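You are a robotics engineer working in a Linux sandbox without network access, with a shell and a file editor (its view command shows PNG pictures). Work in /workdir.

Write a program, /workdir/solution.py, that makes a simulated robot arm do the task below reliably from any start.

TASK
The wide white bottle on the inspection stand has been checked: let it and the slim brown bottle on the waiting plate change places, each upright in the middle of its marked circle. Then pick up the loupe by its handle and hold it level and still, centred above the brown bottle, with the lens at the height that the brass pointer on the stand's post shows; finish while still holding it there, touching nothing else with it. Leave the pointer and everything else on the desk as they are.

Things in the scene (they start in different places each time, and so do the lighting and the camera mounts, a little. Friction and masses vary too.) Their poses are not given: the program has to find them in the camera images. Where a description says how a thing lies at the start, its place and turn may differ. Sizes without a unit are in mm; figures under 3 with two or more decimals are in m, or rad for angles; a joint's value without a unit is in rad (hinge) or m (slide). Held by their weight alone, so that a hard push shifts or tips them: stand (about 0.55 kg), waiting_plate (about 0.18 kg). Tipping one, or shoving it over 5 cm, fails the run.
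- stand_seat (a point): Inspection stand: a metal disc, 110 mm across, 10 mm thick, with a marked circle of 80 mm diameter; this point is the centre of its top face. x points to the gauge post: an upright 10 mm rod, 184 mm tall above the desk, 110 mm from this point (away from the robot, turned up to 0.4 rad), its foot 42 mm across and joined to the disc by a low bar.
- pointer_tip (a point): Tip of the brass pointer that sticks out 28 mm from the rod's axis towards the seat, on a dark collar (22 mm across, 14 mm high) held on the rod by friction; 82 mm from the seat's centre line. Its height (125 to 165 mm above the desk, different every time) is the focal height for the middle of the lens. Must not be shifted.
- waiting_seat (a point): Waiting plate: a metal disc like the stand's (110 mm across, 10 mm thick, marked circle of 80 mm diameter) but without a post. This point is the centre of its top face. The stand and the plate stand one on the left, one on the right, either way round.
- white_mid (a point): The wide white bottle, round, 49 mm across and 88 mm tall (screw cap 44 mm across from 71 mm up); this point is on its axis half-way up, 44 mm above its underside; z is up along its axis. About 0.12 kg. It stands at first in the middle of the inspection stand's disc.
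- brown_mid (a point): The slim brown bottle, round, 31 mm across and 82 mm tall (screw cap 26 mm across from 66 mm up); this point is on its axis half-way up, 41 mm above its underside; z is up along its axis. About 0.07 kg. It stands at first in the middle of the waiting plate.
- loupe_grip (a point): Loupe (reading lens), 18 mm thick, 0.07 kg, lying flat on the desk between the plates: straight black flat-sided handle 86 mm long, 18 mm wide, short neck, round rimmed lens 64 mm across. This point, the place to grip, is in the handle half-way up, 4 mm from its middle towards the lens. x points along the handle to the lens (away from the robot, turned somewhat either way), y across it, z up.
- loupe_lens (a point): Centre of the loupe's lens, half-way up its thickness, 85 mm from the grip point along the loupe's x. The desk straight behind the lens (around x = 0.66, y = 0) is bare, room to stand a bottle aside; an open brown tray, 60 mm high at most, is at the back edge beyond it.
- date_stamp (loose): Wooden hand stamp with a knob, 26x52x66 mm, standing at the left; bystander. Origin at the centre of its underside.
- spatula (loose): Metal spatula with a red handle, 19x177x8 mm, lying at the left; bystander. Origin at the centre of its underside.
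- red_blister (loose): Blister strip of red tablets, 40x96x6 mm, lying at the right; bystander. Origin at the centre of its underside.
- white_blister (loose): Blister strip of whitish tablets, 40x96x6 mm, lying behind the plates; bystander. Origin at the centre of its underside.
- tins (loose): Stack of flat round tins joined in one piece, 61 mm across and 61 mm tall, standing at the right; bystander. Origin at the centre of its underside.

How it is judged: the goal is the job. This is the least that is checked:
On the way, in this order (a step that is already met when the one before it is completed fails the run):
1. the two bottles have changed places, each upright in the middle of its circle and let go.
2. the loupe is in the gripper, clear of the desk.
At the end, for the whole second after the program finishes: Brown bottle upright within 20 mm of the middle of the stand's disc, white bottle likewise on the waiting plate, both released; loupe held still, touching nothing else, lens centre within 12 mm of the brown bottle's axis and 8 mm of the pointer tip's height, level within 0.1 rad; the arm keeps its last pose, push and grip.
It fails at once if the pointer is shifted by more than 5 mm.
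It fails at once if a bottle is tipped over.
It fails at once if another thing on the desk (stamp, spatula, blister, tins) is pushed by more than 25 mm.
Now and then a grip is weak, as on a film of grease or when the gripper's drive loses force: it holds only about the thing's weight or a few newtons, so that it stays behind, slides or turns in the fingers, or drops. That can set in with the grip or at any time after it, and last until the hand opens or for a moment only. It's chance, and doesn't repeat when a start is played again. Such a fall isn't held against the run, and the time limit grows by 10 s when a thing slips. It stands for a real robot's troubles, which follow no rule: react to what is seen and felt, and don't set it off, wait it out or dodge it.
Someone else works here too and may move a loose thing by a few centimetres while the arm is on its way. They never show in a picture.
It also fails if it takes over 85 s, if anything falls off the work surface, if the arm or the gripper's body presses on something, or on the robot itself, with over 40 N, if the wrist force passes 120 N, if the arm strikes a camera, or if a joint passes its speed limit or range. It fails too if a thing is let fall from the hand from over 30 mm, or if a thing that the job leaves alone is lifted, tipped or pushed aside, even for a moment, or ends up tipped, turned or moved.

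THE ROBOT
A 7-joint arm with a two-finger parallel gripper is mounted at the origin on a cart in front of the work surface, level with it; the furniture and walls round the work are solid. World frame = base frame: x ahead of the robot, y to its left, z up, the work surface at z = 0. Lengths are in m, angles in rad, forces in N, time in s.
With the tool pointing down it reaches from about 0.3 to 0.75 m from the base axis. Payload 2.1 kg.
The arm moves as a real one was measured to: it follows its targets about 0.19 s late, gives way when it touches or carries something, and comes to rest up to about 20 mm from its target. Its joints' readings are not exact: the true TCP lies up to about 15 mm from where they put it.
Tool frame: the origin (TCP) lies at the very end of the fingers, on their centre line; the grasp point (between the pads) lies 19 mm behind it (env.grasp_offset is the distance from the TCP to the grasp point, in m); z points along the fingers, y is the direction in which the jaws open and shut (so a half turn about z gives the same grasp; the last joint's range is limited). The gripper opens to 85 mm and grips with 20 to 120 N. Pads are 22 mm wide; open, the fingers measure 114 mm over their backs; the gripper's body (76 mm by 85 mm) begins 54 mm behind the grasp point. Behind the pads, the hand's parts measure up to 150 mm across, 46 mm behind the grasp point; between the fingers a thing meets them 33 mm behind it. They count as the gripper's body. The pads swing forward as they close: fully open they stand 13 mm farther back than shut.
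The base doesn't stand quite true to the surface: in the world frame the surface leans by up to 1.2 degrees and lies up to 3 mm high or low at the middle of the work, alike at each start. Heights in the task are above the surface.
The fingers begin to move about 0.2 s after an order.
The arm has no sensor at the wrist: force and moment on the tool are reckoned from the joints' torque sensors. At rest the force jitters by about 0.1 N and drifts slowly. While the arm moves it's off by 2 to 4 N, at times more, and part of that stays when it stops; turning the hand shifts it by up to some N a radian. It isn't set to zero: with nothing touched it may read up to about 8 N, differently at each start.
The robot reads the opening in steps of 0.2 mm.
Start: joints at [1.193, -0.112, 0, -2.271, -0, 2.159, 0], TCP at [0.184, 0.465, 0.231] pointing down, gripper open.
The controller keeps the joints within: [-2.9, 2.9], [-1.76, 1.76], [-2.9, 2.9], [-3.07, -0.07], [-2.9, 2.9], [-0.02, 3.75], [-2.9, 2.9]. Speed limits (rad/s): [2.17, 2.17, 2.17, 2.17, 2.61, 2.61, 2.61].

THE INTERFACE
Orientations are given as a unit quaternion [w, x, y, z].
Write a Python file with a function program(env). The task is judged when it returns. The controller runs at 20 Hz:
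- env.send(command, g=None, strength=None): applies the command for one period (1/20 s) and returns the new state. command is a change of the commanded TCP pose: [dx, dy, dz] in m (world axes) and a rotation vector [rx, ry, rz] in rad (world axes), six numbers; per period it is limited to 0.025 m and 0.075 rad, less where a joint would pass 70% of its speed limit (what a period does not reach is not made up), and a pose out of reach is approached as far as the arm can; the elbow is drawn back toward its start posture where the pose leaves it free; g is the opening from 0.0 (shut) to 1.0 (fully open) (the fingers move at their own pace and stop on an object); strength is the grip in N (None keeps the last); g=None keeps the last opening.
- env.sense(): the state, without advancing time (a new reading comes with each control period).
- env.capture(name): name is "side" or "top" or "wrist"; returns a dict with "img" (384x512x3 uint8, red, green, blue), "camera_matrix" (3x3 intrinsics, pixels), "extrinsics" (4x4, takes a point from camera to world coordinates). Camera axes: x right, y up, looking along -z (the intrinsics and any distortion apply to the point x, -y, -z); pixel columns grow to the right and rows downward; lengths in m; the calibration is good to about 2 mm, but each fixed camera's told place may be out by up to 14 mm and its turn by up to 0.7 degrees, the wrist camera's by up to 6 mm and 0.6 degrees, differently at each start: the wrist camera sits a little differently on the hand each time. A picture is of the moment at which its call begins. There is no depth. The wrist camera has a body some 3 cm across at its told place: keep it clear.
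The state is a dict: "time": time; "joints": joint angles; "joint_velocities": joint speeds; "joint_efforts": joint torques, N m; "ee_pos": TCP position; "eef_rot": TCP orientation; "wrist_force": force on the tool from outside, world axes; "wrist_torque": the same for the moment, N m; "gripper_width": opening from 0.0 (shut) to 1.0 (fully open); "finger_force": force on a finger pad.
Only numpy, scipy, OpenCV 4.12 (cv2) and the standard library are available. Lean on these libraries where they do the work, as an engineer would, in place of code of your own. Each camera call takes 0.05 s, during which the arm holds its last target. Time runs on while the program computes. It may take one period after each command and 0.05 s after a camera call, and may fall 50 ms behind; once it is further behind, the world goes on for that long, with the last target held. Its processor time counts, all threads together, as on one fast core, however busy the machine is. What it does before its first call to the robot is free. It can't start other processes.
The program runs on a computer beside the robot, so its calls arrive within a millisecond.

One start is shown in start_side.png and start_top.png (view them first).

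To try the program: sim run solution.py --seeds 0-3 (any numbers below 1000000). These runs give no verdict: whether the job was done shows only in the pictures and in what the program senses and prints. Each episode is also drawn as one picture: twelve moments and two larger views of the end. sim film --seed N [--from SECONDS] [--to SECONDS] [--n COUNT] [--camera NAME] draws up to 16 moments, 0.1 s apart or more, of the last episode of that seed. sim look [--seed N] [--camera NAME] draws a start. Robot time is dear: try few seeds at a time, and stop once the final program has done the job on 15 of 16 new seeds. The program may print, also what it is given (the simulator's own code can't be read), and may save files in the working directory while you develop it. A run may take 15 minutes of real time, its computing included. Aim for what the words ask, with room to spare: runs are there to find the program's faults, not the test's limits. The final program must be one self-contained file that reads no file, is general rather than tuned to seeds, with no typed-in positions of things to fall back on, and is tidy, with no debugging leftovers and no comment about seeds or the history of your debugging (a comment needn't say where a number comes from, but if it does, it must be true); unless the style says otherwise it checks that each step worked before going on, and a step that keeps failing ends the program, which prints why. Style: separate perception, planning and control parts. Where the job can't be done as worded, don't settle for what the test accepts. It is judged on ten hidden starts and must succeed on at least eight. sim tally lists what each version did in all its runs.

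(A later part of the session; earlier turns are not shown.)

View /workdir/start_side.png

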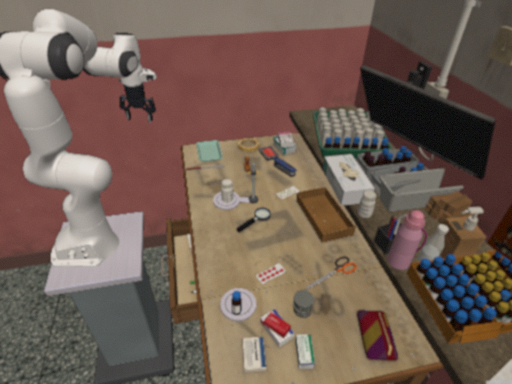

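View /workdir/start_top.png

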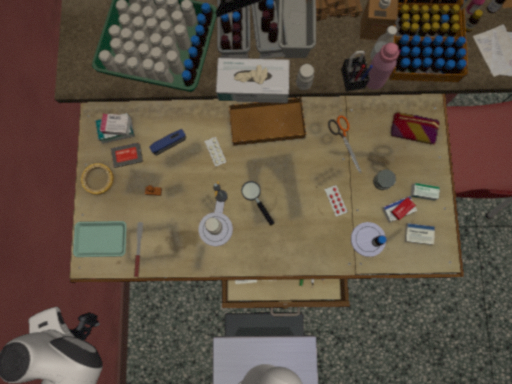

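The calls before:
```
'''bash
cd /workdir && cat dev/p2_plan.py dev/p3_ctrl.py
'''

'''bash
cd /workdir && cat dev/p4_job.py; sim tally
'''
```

```text
# ----------------------------------------------------------------------------------------------
# Planning
# ----------------------------------------------------------------------------------------------

# Seen from above: circles of x, y and radius in the tool frame, each with its height above the TCP.
HAND_PARTS = np.array([(0, -0.036, 0.042, 0), (0, 0, 0.042, 0), (0, 0.036, 0.042, 0), (-0.072, 0, 0.025, 0.12)])
LOUPE_PARTS = np.vstack([HAND_PARTS, (LENS_OFFSET, 0, LENS_RADIUS, -0.12)])  # as low as it could droop


def clearance(xy, yaw, height, parts, obstacles):
    """Least horizontal gap between the parts and the obstacles that reach up to them."""
    gap = np.full(xy.shape[:-1], np.inf)
    cos, sin = np.cos(yaw), np.sin(yaw)
    for x, y, radius, above in parts:
        px, py = xy[..., 0] + cos * x - sin * y, xy[..., 1] + sin * x + cos * y
        for ox, oy, size, top in obstacles:
            if height + above < top + 0.012:
                gap = np.minimum(gap, np.sqrt((px - ox) ** 2 + (py - oy) ** 2) - radius - size)
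    return gap


class Planner:
    """Routes and free places on the overview's plan, which is lined up with the measured discs."""

    REACH = (0.32, 0.74)
    MARGIN = 0.03  # the gap to obstacles that is aimed for

    def __init__(self, overview, scene, rough_discs):
        self.scene = scene
        bare = overview.bare_desk()
        self.room_map = np.float32(cv2.distanceTransform(np.uint8(bare), cv2.DIST_L2, 5) * overview.CELL)
        self.desk_front = overview.xy[np.argmax(bare.mean(axis=1) > 0.5), 0, 0]
        rough, true = ([complex(*pose[:2, 3]) for pose in pair]
                       for pair in (rough_discs, (scene.stand.pose, scene.plate.pose)))
        self.scale = (rough[1] - rough[0]) / (true[1] - true[0])
        self.offset = rough[0] - self.scale * true[0]

    def on_plan(self, xy):
        point = (xy[..., 0] + 1j * xy[..., 1]) * self.scale + self.offset
        return np.stack([point.real, point.imag], axis=-1)

    def off_plan(self, xy):
        point = (complex(*xy) - self.offset) / self.scale
        return np.array([point.real, point.imag])

    def room(self, xy):
        """Distance to the nearest thing on the desk, for a 2-D array of points."""
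        return Overview.sample(self.room_map, self.on_plan(xy))

    def route(self, start, goal, parts, obstacles, radius):
        """The cheapest of a family of curves for the tool: its cost, and its points' x and y.

        Keeping clear of obstacles comes first; then the load should stay over bare desk, away from
        the edge, where it can be set down at once and comes to no harm if it is dropped.
        """
        a, b = start[:2, 3], goal[:2, 3]
        along = (b - a) / max(np.linalg.norm(b - a), 1e-6)
        offsets = np.array([ahead * (b - a) + aside * np.array([-along[1], along[0]]) for ahead in (-0.3, 0, 0.3)
                            for aside in (-0.28, -0.2, -0.12, -0.05, 0, 0.05, 0.12, 0.2, 0.28)])
        first, second = np.repeat(offsets, len(offsets), axis=0), np.tile(offsets, (len(offsets), 1))
        t = np.linspace(0, 1, 30)[:, None]
        curves = a + t * (b - a) + 3 * t * (1 - t) * ((1 - t) * first[:, None] + t * second[:, None])
        yaws = yaw_of(start) + t[:, 0] * difference(goal, start)[5]
        gap = clearance(curves, yaws, min(start[2, 3], goal[2, 3]), parts, obstacles).min(axis=1)
        reach = np.linalg.norm(curves, axis=2)
        hazard = (np.clip((radius + 0.012 - self.room(curves)) / 0.015, 0, 1)
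                  + np.clip((self.desk_front + 0.05 - self.on_plan(curves)[..., 0]) / 0.008, 0, None)
                  + np.clip(np.maximum(self.REACH[0] - reach, reach - self.REACH[1]) / 0.002, 0, None))
        lengths = np.linalg.norm(np.diff(curves, axis=1), axis=2)
        cost = (np.sum(lengths * (1 + 4 * hazard[:, 1:]), axis=1) + 100 * np.clip(self.MARGIN - gap, 0, None)
                + 0.3 * np.linalg.norm(np.diff(curves, 2, axis=1), axis=2).sum(axis=1) * len(t) / 6)
        cost[gap < 0.003] = np.inf
        return cost.min(), curves[np.argmin(cost)]

    def path(self, start, goal, parts, obstacles, radius):
        """The route as a function from the share of its length to the tool's pose, and that length."""
        cost, curve = self.route(start, goal, parts, obstacles, radius)
        if not np.isfinite(cost):
            raise Failure("there is no clear way for the hand")
        run = np.r_[0, np.cumsum(np.linalg.norm(np.diff(curve, axis=0), axis=1))]
        change = difference(goal, start)

        def pose_at(share):
            pose = advanced(start, share * change)
            pose[:2, 3] = [np.interp(share * run[-1], run, axis) for axis in curve.T]
            return pose
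        return pose_at, run[-1]

    def free_places(self, centre, extent, room):
        """Points of bare desk round a centre that have this much room, and how much each has."""
        steps = np.arange(-extent, extent, 0.008)
        xy = centre + np.stack(np.meshgrid(steps, steps), axis=-1)
        rooms, reach = self.room(xy), np.linalg.norm(xy, axis=2)
        free = (rooms > room) & (reach > self.REACH[0] + 0.06) & (reach < self.REACH[1] - 0.03)
        free &= self.on_plan(xy)[..., 0] > self.desk_front + 0.06
        return xy[free], rooms[free]

    def parking_place(self, yaw):
        """Where the white bottle waits: roomy, between the discs, and cheap for all three carries."""
        scene = self.scene
        stand, plate = scene.stand.pose, scene.plate.pose
        xy, rooms = self.free_places((stand[:2, 3] + plate[:2, 3]) / 2, 0.25, WHITE.radius + 0.02)
        gaps = clearance(xy, yaw, 0.04, HAND_PARTS, scene.obstacles([(BROWN, stand), (BROWN, plate)]))
        merit = np.minimum(rooms, 0.075) - 0.1 * sum(np.linalg.norm(xy - p[:2, 3], axis=1) for p in (stand, plate))
        merit[(gaps < self.MARGIN) | ((xy[:, 1] - stand[1, 3]) * (xy[:, 1] - plate[1, 3]) > 0)] = -np.inf
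        options = []
        while len(options) < 10 and np.isfinite(merit).any():
            best = np.argmax(merit)
            place = scene.level((*xy[best], scene.desk_height(xy[best])))
            carries = [(WHITE, stand, place, (BROWN, plate)), (BROWN, plate, stand, (WHITE, place)),
                       (WHITE, place, plate, (BROWN, stand))]
            cost = sum(self.route(hand_pose((*a[:2, 3], 0.05), yaw), hand_pose((*b[:2, 3], 0.05), yaw),
                                  HAND_PARTS, scene.obstacles([other]), shape.radius)[0]
                       for shape, a, b, other in carries)
            options.append((cost - 15 * min(rooms[best], 0.075), place))
            merit[np.linalg.norm(xy - xy[best], axis=1) < 0.06] = -np.inf
        cost, place = min(options, key=lambda option: option[0], default=(np.inf, None))
        if not np.isfinite(cost):
            raise Failure("there is no free place to stand a bottle aside")
        return place

    def handle_grip(self):
        """Where along the handle to grip: its grip point, or as near as the neighbours leave room for."""
        scene, pose = self.scene, self.scene.loupe.pose
        along = np.array([0, 0.008, -0.008, 0.016, -0.016, 0.024])
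        gaps = clearance(pose[:2, 3] + np.outer(along, pose[:2, 0]), yaw_of(pose), pose[2, 3], HAND_PARTS,
                         scene.obstacles([(bottle.shape, bottle.pose) for bottle in (scene.white, scene.brown)]))
        best = np.argmax(np.minimum(gaps, 0.02) - 0.1 * np.abs(along))
        if gaps[best] < -0.008:  # the half-open hand is this much narrower than its parts say
            raise Failure("there is no room for the hand at the loupe's handle")
        return along[best]

    def nearest_footing(self, xy, radius):
        """The nearest point at which a bottle stands wholly on a disc or on bare desk."""
        places = list(self.free_places(xy, 0.12, radius + 0.008)[0])
        for disc in (self.scene.stand, self.scene.plate):
            offset = xy - disc.pose[:2, 3]
            inside = DISC_RADIUS - radius - 0.008
            places.append(disc.pose[:2, 3] + offset * inside / max(inside, np.linalg.norm(offset)))
        return min(places, key=lambda place: np.linalg.norm(place - xy))


# ----------------------------------------------------------------------------------------------
# Control
# ----------------------------------------------------------------------------------------------

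class Arm:
    """Follows reference poses, with a slowly learnt trim against the arm's sag and friction."""

    PERIOD, LAG = 0.05, 0.2
    TRIM_RATE = 2.0  # share of the error that is learnt per second
    TRIM_LIMIT = np.array([0.03, 0.03, 0.03, 0.1, 0.1, 0.1])
    TOUCH_FORCE, JAM_FORCE = 6.0, 25.0

    def __init__(self, env):
        self.env = env
        self.state = env.sense()
        self.reference = self.sent = self.pose
        self.trim = np.zeros(6)
        self.history = deque([(self.time, self.reference)], maxlen=8)
        self.forces = deque([self.state["wrist_force"]], maxlen=5)

    @property
    def time(self):
        return self.state["time"]

    @property
    def pose(self):
        turn = Rotation.from_quat(self.state["eef_rot"], scalar_first=True)
        return make_pose(self.state["ee_pos"], turn.as_rotvec())

    @property
    def opening(self):
        return self.state["gripper_width"] * MAX_OPENING

    @property
    def force(self):
        return np.mean(self.forces, axis=0)

    def step(self, reference, learn=True, **gripper):
        """One control period. Each axis learns its trim only while its reference is at rest."""
        self.state = self.env.send(self.correction(reference), **gripper)
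        if learn:
            elapsed = min(self.time - self.history[-1][0], 2 * self.PERIOD)
            earlier = min(self.history, key=lambda entry: abs(entry[0] - (self.time - 1.5 * self.LAG)))[1]
            resting = np.abs(difference(reference, earlier)) < 0.002
            self.trim += resting * self.TRIM_RATE * elapsed * difference(reference, self.pose)
            self.trim = np.clip(self.trim, -self.TRIM_LIMIT, self.TRIM_LIMIT)
        self.history.append((self.time, reference))
        self.forces.append(self.state["wrist_force"])

    def correction(self, reference):
        """The change of the commanded pose towards a trimmed reference, within one period's limits."""
        change = difference(advanced(reference, self.trim), self.sent)
        change /= max(1.0, np.linalg.norm(change[:3]) / 0.0245, np.linalg.norm(change[3:]) / 0.07)
        self.sent, self.reference = advanced(self.sent, change), reference
        return change

    def follow(self, path, duration, watch=None, learn=True):
        """Run through path(0..1) with a smooth start and stop, calling `watch` after each period."""
        start, progress, rest = self.env.sense()["time"], 0.0, self.force
        while progress < 1:
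            progress = min(1.0, (self.env.sense()["time"] + self.PERIOD - start) / duration)
            self.step(path((1 - np.cos(np.pi * progress)) / 2), learn)
            if np.linalg.norm(self.force - rest) > self.JAM_FORCE:
                self.halt()
                raise Failure("the hand ran into something")
            if watch:
                watch()

    def move(self, goal, speed=0.25, watch=None):
        """A straight move at about this mean speed."""
        start = self.reference
        change = difference(goal, start)
        duration = max(np.linalg.norm(change[:3]) / speed, np.linalg.norm(change[3:]) / 0.7) + 0.25
        self.follow(lambda share: advanced(start, share * change), duration, watch)

    def rise_to(self, height):
        if height > self.reference[2, 3]:
            self.move(shifted(self.reference, (0, 0, height - self.reference[2, 3])))

    def settle(self, tolerance=0.002, patience=1.2, watch=None):
        """Wait until the tool rests on the reference; 0.1 m of lever turns angles into lengths."""
        deadline = self.time + patience
        while True:
            before = self.pose
            self.step(self.reference)
            error, motion = (np.linalg.norm(difference(other, self.pose) * (1, 1, 1, 0.1, 0.1, 0.1))
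                             for other in (self.reference, before))
            if watch:
                watch()
            if (error < tolerance and motion < tolerance / 3) or self.time > deadline:
                return

    def hold(self, reference):
        """Keep one reference for as long as the arm needs to catch up with it."""
        for _ in range(round(1.5 * self.LAG / self.PERIOD)):
            self.step(reference, learn=False)

    def halt(self):
        """Stop where the tool is now."""
        self.state = self.env.sense()
        self.hold(self.pose)

    def touch_down(self, lowest, speed=0.03):
        """Sink until the tool is stopped or pushed back, or has come down to `lowest`; then ease off."""
        start, rest, heights = self.reference, self.force[2], []
        for depth in np.arange(0, start[2, 3] - lowest + 0.015, speed * self.PERIOD)[1:]:
            self.step(shifted(start, (0, 0, -depth)))
            heights.append(self.pose[2, 3])
            stopped = heights[-1] - self.reference[2, 3] > 0.012 and np.ptp(heights[-3:]) < 0.0005
            pushed = np.mean([force[2] for force in self.forces][-2:]) - rest > self.TOUCH_FORCE
            if stopped or pushed or heights[-1] < lowest:
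                break
        self.ease_off()

    def ease_off(self):
        """Stop pushing down, so that the tool stays where it is when it lets go."""
        self.step(shifted(self.reference, (0, 0, self.pose[2, 3] - self.reference[2, 3] - 0.001)), learn=False)

    def set_gripper(self, opening, strength=None, wait=True):
        self.step(self.reference, learn=False, g=min(1.0, opening / MAX_OPENING), strength=strength)
        openings = []
        while wait and len(openings) < 30 and (len(openings) < 7 or np.ptp(openings[-3:]) > 0.0005):
            self.step(self.reference, learn=False)
            openings.append(self.opening)
```

```text
# ----------------------------------------------------------------------------------------------
# The job
# ----------------------------------------------------------------------------------------------

class Retry(Exception):
    """The present attempt at a step has gone wrong, but another one may work."""


class Job:
    TRAVEL_HEIGHT = 0.225  # of the empty hand: above the post
    CARRY_HEIGHT = 0.032  # of a carried bottle's underside: above the loupe and the discs
    CARRY_SPEED = 0.14
    GRIP_DEPTH = 0.044  # of the TCP below a bottle's top
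    GRIP_FORCE = 70.0
    PAD_GIVE = 0.0035  # by which the opening reads less than the thing's width at that force
    CENTRED, PARKED = 0.009, 0.015  # how far a bottle may stand off a disc's middle, or its parking place
    LOUPE_OPENING = 0.044
    LOUPE_VIEW = 0.085  # the height above the loupe from which all of it shows
    SIDESTEPS = ((0, 0), (-0.025, 0), (0, 0.025), (0, -0.025), (0.025, 0))  # of the viewpoint, one per attempt

    def __init__(self, env):
        self.env = env
        self.arm = Arm(env)
        self.camera = WristCamera(env, self.arm)
        self.overview = Overview(env.capture("top"))
        self.scene = Scene(self.overview)
        self.planner = self.load = self.held_opening = self.sidestep = None
        self.loupe_lost = self.brown_in_doubt = False

    def run(self):
        scene = self.scene
        rough_discs = scene.stand.pose, scene.plate.pose
        self.repeat("measuring the waiting plate", self.measure_plate)
        self.repeat("measuring the stand", self.measure_stand)
        self.planner = Planner(self.overview, scene, rough_discs)
        parking = Thing("parking place", None, self.planner.parking_place(self.yaw))
        for bottle, place in ((scene.white, parking), (scene.brown, scene.stand), (scene.white, scene.plate)):
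            self.repeat(f"moving the {bottle.name} to the {place.name}", self.shift_bottle, bottle, place)
        self.repeat("holding the loupe over the brown bottle", self.present_loupe)

    def say(self, text):
        print(f"{self.arm.time:5.1f} s  {text}")

    def repeat(self, name, step, *arguments):
        for self.sidestep in self.SIDESTEPS:
            try:
                return step(*arguments)
            except Retry as trouble:
                self.say(f"{name}: {trouble}")
        raise Failure(f"{name} failed {len(self.SIDESTEPS)} times")

    # Looking round with the empty hand

    @property
    def yaw(self):
        """The hand faces the post, so that its narrow side is the one nearest to the pointer."""
        return yaw_of(self.scene.stand.pose)

    def hover(self, xy, yaw, tilt=0.0):
        """Rise, cross above everything to a point and take a picture there."""
        arm, height = self.arm, self.TRAVEL_HEIGHT + max(0.0, self.scene.stand.pose[2, 3] - DISC_THICKNESS)
        arm.rise_to(height - 0.01)
        arm.set_gripper(MAX_OPENING, wait=False)
        arm.move(hand_pose((*(xy + self.sidestep), height), yaw, tilt), 0.3)
        arm.settle(0.012, 0.5)
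        return self.camera.look()

    def measure_plate(self):
        scene = self.scene
        self.hover(scene.plate.pose[:2, 3], self.yaw)
        if not self.camera.calibrate():
            raise Retry("the pads are not seen clearly enough to calibrate the camera")
        if not scene.see_disc(self.camera.look(), scene.plate):
            raise Retry("it is not seen")
        scene.brown.pose = scene.plate.pose

    def measure_stand(self):
        scene = self.scene
        if not scene.see_post(self.hover(scene.stand.pose[:2, 3], self.yaw, tilt=0.44)):
            raise Retry("the post or the pointer is not seen")
        scene.white.pose = scene.stand.pose
        self.say(f"the pointer is {1000 * (scene.pointer_height + DISC_THICKNESS):.1f} mm above the desk")

    # Gripping and carrying

    def grip(self, thing, grasp_pose, see, freedom, height, opening, width):
        """Line up `height` above a thing, sink round it while watching that it stays put, and close."""
        arm = self.arm
        above = shifted(grasp_pose(), (0, 0, height))
        arm.set_gripper(opening, self.GRIP_FORCE, wait=False)
        if flat_distance(arm.reference, above) > 0.007 or arm.reference[2, 3] > above[2, 3]:
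            arm.rise_to(above[2, 3])
            arm.move(above)
            arm.settle(0.004, 0.5)
            if not see(self.camera.look()) or flat_distance(above, grasp_pose()) > 0.010:
                raise Retry("it is no longer where it was")
        seen_at = thing.pose

        def watch():
            fit = self.camera.look().fit(thing.outline, seen_at, freedom, (8, 4, 2))
            if fit.quality < Scene.SEEN or flat_distance(fit.pose, seen_at) > 0.007:
                arm.halt()
                arm.move(above)
                raise Retry("it moved as the hand came down")
            thing.pose = fit.pose

        arm.move(grasp_pose(), 0.1, watch)
        arm.step(grasp_pose())
        arm.settle(0.003, 0.8, watch)
        arm.set_gripper(0.0)
        self.held_opening = arm.opening
        if abs(arm.opening + self.PAD_GIVE - width) > 0.005:
            arm.set_gripper(opening)
            arm.move(above)
            raise Retry(f"the fingers closed to {1000 * self.held_opening:.0f} mm")

    def watch_load(self):
        if self.load.has_slipped(self.camera.look()) or self.arm.opening < self.held_opening - 0.002:
            raise Retry("it slipped in the fingers")
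        if self.arm.state["finger_force"] < 0.7 * self.GRIP_FORCE:
            raise Retry("the grip has lost its force")

    def look_past_load(self):
        view = self.camera.look()
        view.hide(view.samples(self.load.outline, view.hand @ self.load.in_hand)[0])
        return view

    def carry(self, goal, parts, bottles, radius, watch):
        obstacles = self.scene.obstacles([(bottle.shape, bottle.pose) for bottle in bottles])
        path, length = self.planner.path(self.arm.reference, goal, parts, obstacles, radius)
        turn = np.linalg.norm(difference(goal, self.arm.reference)[3:])
        self.arm.follow(path, max(length / self.CARRY_SPEED, turn / 0.4) + 0.3, watch)

    # The bottles

    def shift_bottle(self, bottle, place):
        arm, scene = self.arm, self.scene
        at_hand = flat_distance(arm.reference, bottle.pose) < 0.02 and arm.reference[2, 3] < 0.16
        if not (at_hand and scene.see_bottle(self.camera.look(), bottle, 0.02)
                or scene.see_bottle(self.hover(bottle.pose[:2, 3], self.yaw), bottle, 0.09)):
            raise Retry("it is not seen standing upright")
        allowed = self.CENTRED if place.outline else self.PARKED
        if scene.miss(bottle, place) > allowed:
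            self.move_bottle(bottle, place)
        arm.rise_to(bottle.pose[2, 3] + bottle.shape.height + 0.025)
        arm.set_gripper(MAX_OPENING, wait=False)
        arm.settle(0.012, 0.3)
        if not scene.see_bottle(self.camera.look(), bottle):
            raise Retry("it is not seen standing after the release")
        miss = scene.miss(bottle, place)
        if miss > allowed:
            raise Retry(f"it stands {1000 * miss:.0f} mm off")
        self.say(f"the {bottle.name} stands on the {place.name}, {1000 * miss:.1f} mm from the middle")

    def move_bottle(self, bottle, place):
        arm, scene, shape = self.arm, self.scene, bottle.shape
        other = scene.brown if bottle is scene.white else scene.white
        opening = min(MAX_OPENING, 2 * shape.radius + 0.036)

        def grasp_pose():
            return scene.level(scene.footing(bottle)) @ hand_pose((0, 0, shape.height - self.GRIP_DEPTH), self.yaw)

        self.grip(bottle, grasp_pose, lambda view: scene.see_bottle(view, bottle), (0.004, 0.004, 0.001, 0.01, 0.01, 0),
                  self.GRIP_DEPTH + 0.02, opening, 2 * shape.radius)
        view = self.camera.look()
        self.load = Load(view, bottle, bottle.outline, nudge=(0.003, 0.003, 0.0005, 0.03, 0.03, 0),
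                         slip=(0.003, 0.003, 0.002, 0.03, 0.03, 0), tolerance=5.0)
        bottle.pose = view.hand @ self.load.gripped
        gripped_at, footing = view.hand, scene.footing(bottle)

        def hand_over(xy, height=None):
            height = scene.desk_height(xy) + self.CARRY_HEIGHT if height is None else height
            return shifted(gripped_at, (*xy, height) - footing)

        try:
            arm.move(hand_over(footing[:2]), 0.1, self.watch_load)
            self.carry(hand_over(place.pose[:2, 3]), HAND_PARTS, [other], shape.radius, self.watch_load)
            arm.settle(0.008, 0.3, self.watch_load)
            if place.outline:
                scene.see_disc(self.look_past_load(), place, sink=0.002)
            arm.move(hand_over(place.pose[:2, 3], place.pose[2, 3] + 0.009), 0.08, self.watch_load)
            arm.settle(0.003 if place.outline else 0.006, 0.7, self.watch_load)
        except Retry:
            self.steady_bottle(bottle)
            self.set_down(bottle, opening)
            raise
        self.set_down(bottle, opening)

    def steady_bottle(self, bottle):
        """The grip is failing: stop, over the nearest place where the bottle can stand."""
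        arm = self.arm
        arm.halt()
        xy = (arm.pose @ self.load.in_hand)[:2, 3]
        shift = self.planner.nearest_footing(xy, bottle.shape.radius) - xy
        if self.still_holding(bottle) and np.linalg.norm(shift) > 0.007:
            arm.move(shifted(arm.reference, (*shift, 0)), 0.1)

    def still_holding(self, bottle):
        return self.arm.opening > 2 * (bottle.shape.cap_radius - self.PAD_GIVE)

    def set_down(self, bottle, opening):
        """Lower the bottle until it stands, and let go. A weak grip feels nothing, so the travel is bounded."""
        arm = self.arm
        underside = (arm.reference @ self.load.gripped)[:3, 3]
        gap = underside[2] - self.scene.surface_height(underside[:2])
        if self.still_holding(bottle) and gap > 0.004:
            arm.touch_down(arm.reference[2, 3] - gap - 0.004)
        bottle.pose = arm.pose @ self.load.in_hand
        arm.set_gripper(opening)

    # The loupe

    def find_loupe(self):
        """Look for it where it was; failing that, clear the top camera's view and ask that."""
        arm, scene, loupe = self.arm, self.scene, self.scene.loupe

        def seen_from_above():
            return scene.see_loupe(self.hover(transform(loupe.pose, (0.03, 0, 0))[:2], yaw_of(loupe.pose)))

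        def seen_at_hand():
            if flat_distance(arm.reference, loupe.pose) > 0.03 or arm.reference[2, 3] > self.LOUPE_VIEW + 0.03:
                return False
            arm.rise_to(loupe.pose[2, 3] + self.LOUPE_VIEW - 0.01)
            arm.settle(0.008, 0.3)
            return scene.see_loupe(self.camera.look(), 0.02, 0.1)

        if not self.loupe_lost and (seen_at_hand() or seen_from_above()):
            return
        side = np.sign(arm.reference[1, 3])
        self.hover(np.array([0.25, 0.38 * side]), 0.6 * side)
        loupe.pose = Overview(self.env.capture("top")).loupe()
        loupe.pose[:2, 3] = self.planner.off_plan(loupe.pose[:2, 3])
        if not seen_from_above():
            raise Retry("it is not seen")
        self.loupe_lost = False

    def pick_loupe(self):
        scene, loupe = self.scene, self.scene.loupe
        self.find_loupe()
        along = self.planner.handle_grip()

        def grasp_pose():
            position = transform(loupe.pose, (along, 0, 0.003 - LOUPE_HALF))
            return scene.level(position) @ hand_pose((0, 0, 0), yaw_of(loupe.pose))

        self.grip(loupe, grasp_pose, lambda view: scene.see_loupe(view, 0.02, 0.1), (0.004, 0.004, 0, 0, 0, 0.02),
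                  self.LOUPE_VIEW, self.LOUPE_OPENING, 2 * LOUPE_HALF)
        self.load = Load(self.camera.look(), loupe, handle_outline, nudge=(0.003, 0.003, 0, 0, 0, 0.03),
                         slip=(0.002, 0.002, 0.0005, 0, 0.01, 0.03), tolerance=1.8)

    def present_loupe(self):
        arm, scene = self.arm, self.scene
        if self.brown_in_doubt:
            self.shift_bottle(scene.brown, scene.stand)
            self.brown_in_doubt = False
        axis = scene.brown_axis()
        self.pick_loupe()
        picked_at, to_lens = arm.reference, make_pose((LENS_OFFSET, 0, 0))

        def hand_with_lens_over(xy):
            return scene.focal_pose(xy) @ np.linalg.inv(self.load.gripped @ to_lens)

        try:
            # From beside the stand the bottle still shows past the hand.
            beside = hand_with_lens_over((0.025, 0.09 * np.sign(scene.plate.pose[1, 3] - scene.stand.pose[1, 3])))
            arm.move(shifted(picked_at, (0, 0, beside[2, 3] - picked_at[2, 3])), 0.12, self.watch_load)
            self.carry(beside, LOUPE_PARTS, (scene.white, scene.brown), 0.0, self.watch_load)
            arm.settle(0.012, 0.2, self.watch_load)
            seen = scene.see_bottle(self.look_past_load(), scene.brown)
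            if not seen or np.linalg.norm(scene.brown_axis() - axis) > 0.008:
                self.brown_in_doubt = True
                raise Retry("the bottle is not where it was left")
            arm.move(hand_with_lens_over(axis), 0.1, self.watch_load)
            arm.settle(0.005, 0.4, self.watch_load)
            if not scene.see_rim(self.look_past_load(), scene.stand):
                self.say("the stand's edge does not show past the hand; going by the look from beside it")
            arm.move(hand_with_lens_over(axis), 0.1, self.watch_load)
            arm.settle(0.0018, 3.0, self.watch_load)
            error = np.linalg.inv(scene.focal_pose(axis)) @ arm.pose @ self.load.in_hand @ to_lens
            if np.linalg.norm(error[:3, 3]) > 0.006 or tilt_of(error) > 0.06:
                raise Retry("the lens does not come to rest in its place")
        except Retry:
            self.lay_loupe_back(picked_at)
            raise
        self.say(f"done: by the wrist camera the lens is {1000 * np.hypot(*error[:2, 3]):.1f} mm off the bottle's "
                 f"axis, {1000 * error[2, 3]:+.1f} mm off the pointer's height and tilted {tilt_of(error):.3f} rad")

    def lay_loupe_back(self, picked_at):
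        """Return the loupe to where it lay, however far it has drooped, and let go."""
        arm = self.arm
        length = self.load.gripped[0, 3] + LENS_OFFSET + LENS_RADIUS

        def watch():
            if arm.opening < LOUPE_HALF:
                raise Retry("it fell")

        def on_arc(angle):
            """The hand on a circle about the rim's far edge, so that the loupe pivots flat on that edge."""
            return picked_at @ make_pose((length * (1 - np.cos(angle)), 0, -length * np.sin(angle)))

        arm.halt()
        try:
            watch()
            if flat_distance(arm.reference, picked_at) > 0.02:
                sag = length * np.sin(min(self.load.droop(self.camera.look()) + 0.3, np.pi / 2))
                height = max(arm.reference[2, 3], self.scene.stand.pose[2, 3] + WHITE.height + sag + 0.015)
                arm.move(shifted(arm.reference, (0, 0, height - arm.reference[2, 3])), 0.2, watch)
                self.carry(shifted(picked_at, (0, 0, height - picked_at[2, 3])), LOUPE_PARTS, (), 0.0, watch)
            steepest = np.arcsin(np.clip((arm.reference[2, 3] - picked_at[2, 3]) / length, 0, 1))
            angle = min(self.load.droop(self.camera.look()) + 0.1, steepest)
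            arm.move(shifted(on_arc(angle), (0, 0, arm.reference[2, 3] - on_arc(angle)[2, 3])), 0.15, watch)
            arm.move(on_arc(angle), 0.15, watch)
            arm.follow(lambda share: on_arc(angle * (1 - share)), 0.2 + 1.2 * angle, watch, learn=False)
            arm.hold(picked_at)
            arm.ease_off()
        except Retry:
            arm.halt()
            self.loupe_lost = True
            self.brown_in_doubt |= flat_distance(arm.reference, self.scene.stand.pose) < 0.2
        arm.set_gripper(self.LOUPE_OPENING)


def program(env):
    try:
        Job(env).run()
    except Failure as reason:
        print(f"Stopped: {reason}")
version 1, dev/probe.py: 1 runs, on seeds 0; peak wrist force 0 N, highest fall 0 mm, largest shift of a thing to be left alone 0 mm
version 2, dev/probe2.py: 1 runs, on seeds 0; peak wrist force 1 N, highest fall 0 mm, largest shift of a thing to be left alone 0 mm
version 3, dev/grab.py: 20 runs, on seeds 0-19; peak wrist force 0 N, highest fall 0 mm, largest shift of a thing to be left alone 0 mm
version 4, dev/cal.py: 1 runs, on seeds 0; peak wrist force 6 N, highest fall 0 mm, largest shift of a thing to be left alone 0 mm
version 5, dev/run.py: 1 runs, on seeds 0; peak wrist force 8 N, highest fall 2 mm, largest shift of a thing to be left alone 0 mm
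version 6, dev/run.py: 3 runs, on seeds 1-3; peak wrist force 12 N, highest fall 1 mm, largest shift of a thing to be left alone 0 mm
version 7, dev/run.py: 4 runs, on seeds 1-4; peak wrist force 9 N, highest fall 0 mm, largest shift of a thing to be left alone 0 mm
version 8, dev/run.py: 6 runs, on seeds 4-9; peak wrist force 12 N, highest fall 0 mm, largest shift of a thing to be left alone 0 mm
version 9, dev/run.py: 8 runs, on seeds 10-17; peak wrist force 10 N, highest fall 1 mm, largest shift of a thing to be left alone 0 mm
version 10, dev/run_inj.py: 3 runs, on seeds 10-11,14; peak wrist force 11 N, highest fall 62 mm, largest shift of a thing to be left alone 0 mm
The program as it stands hasn't run.
```

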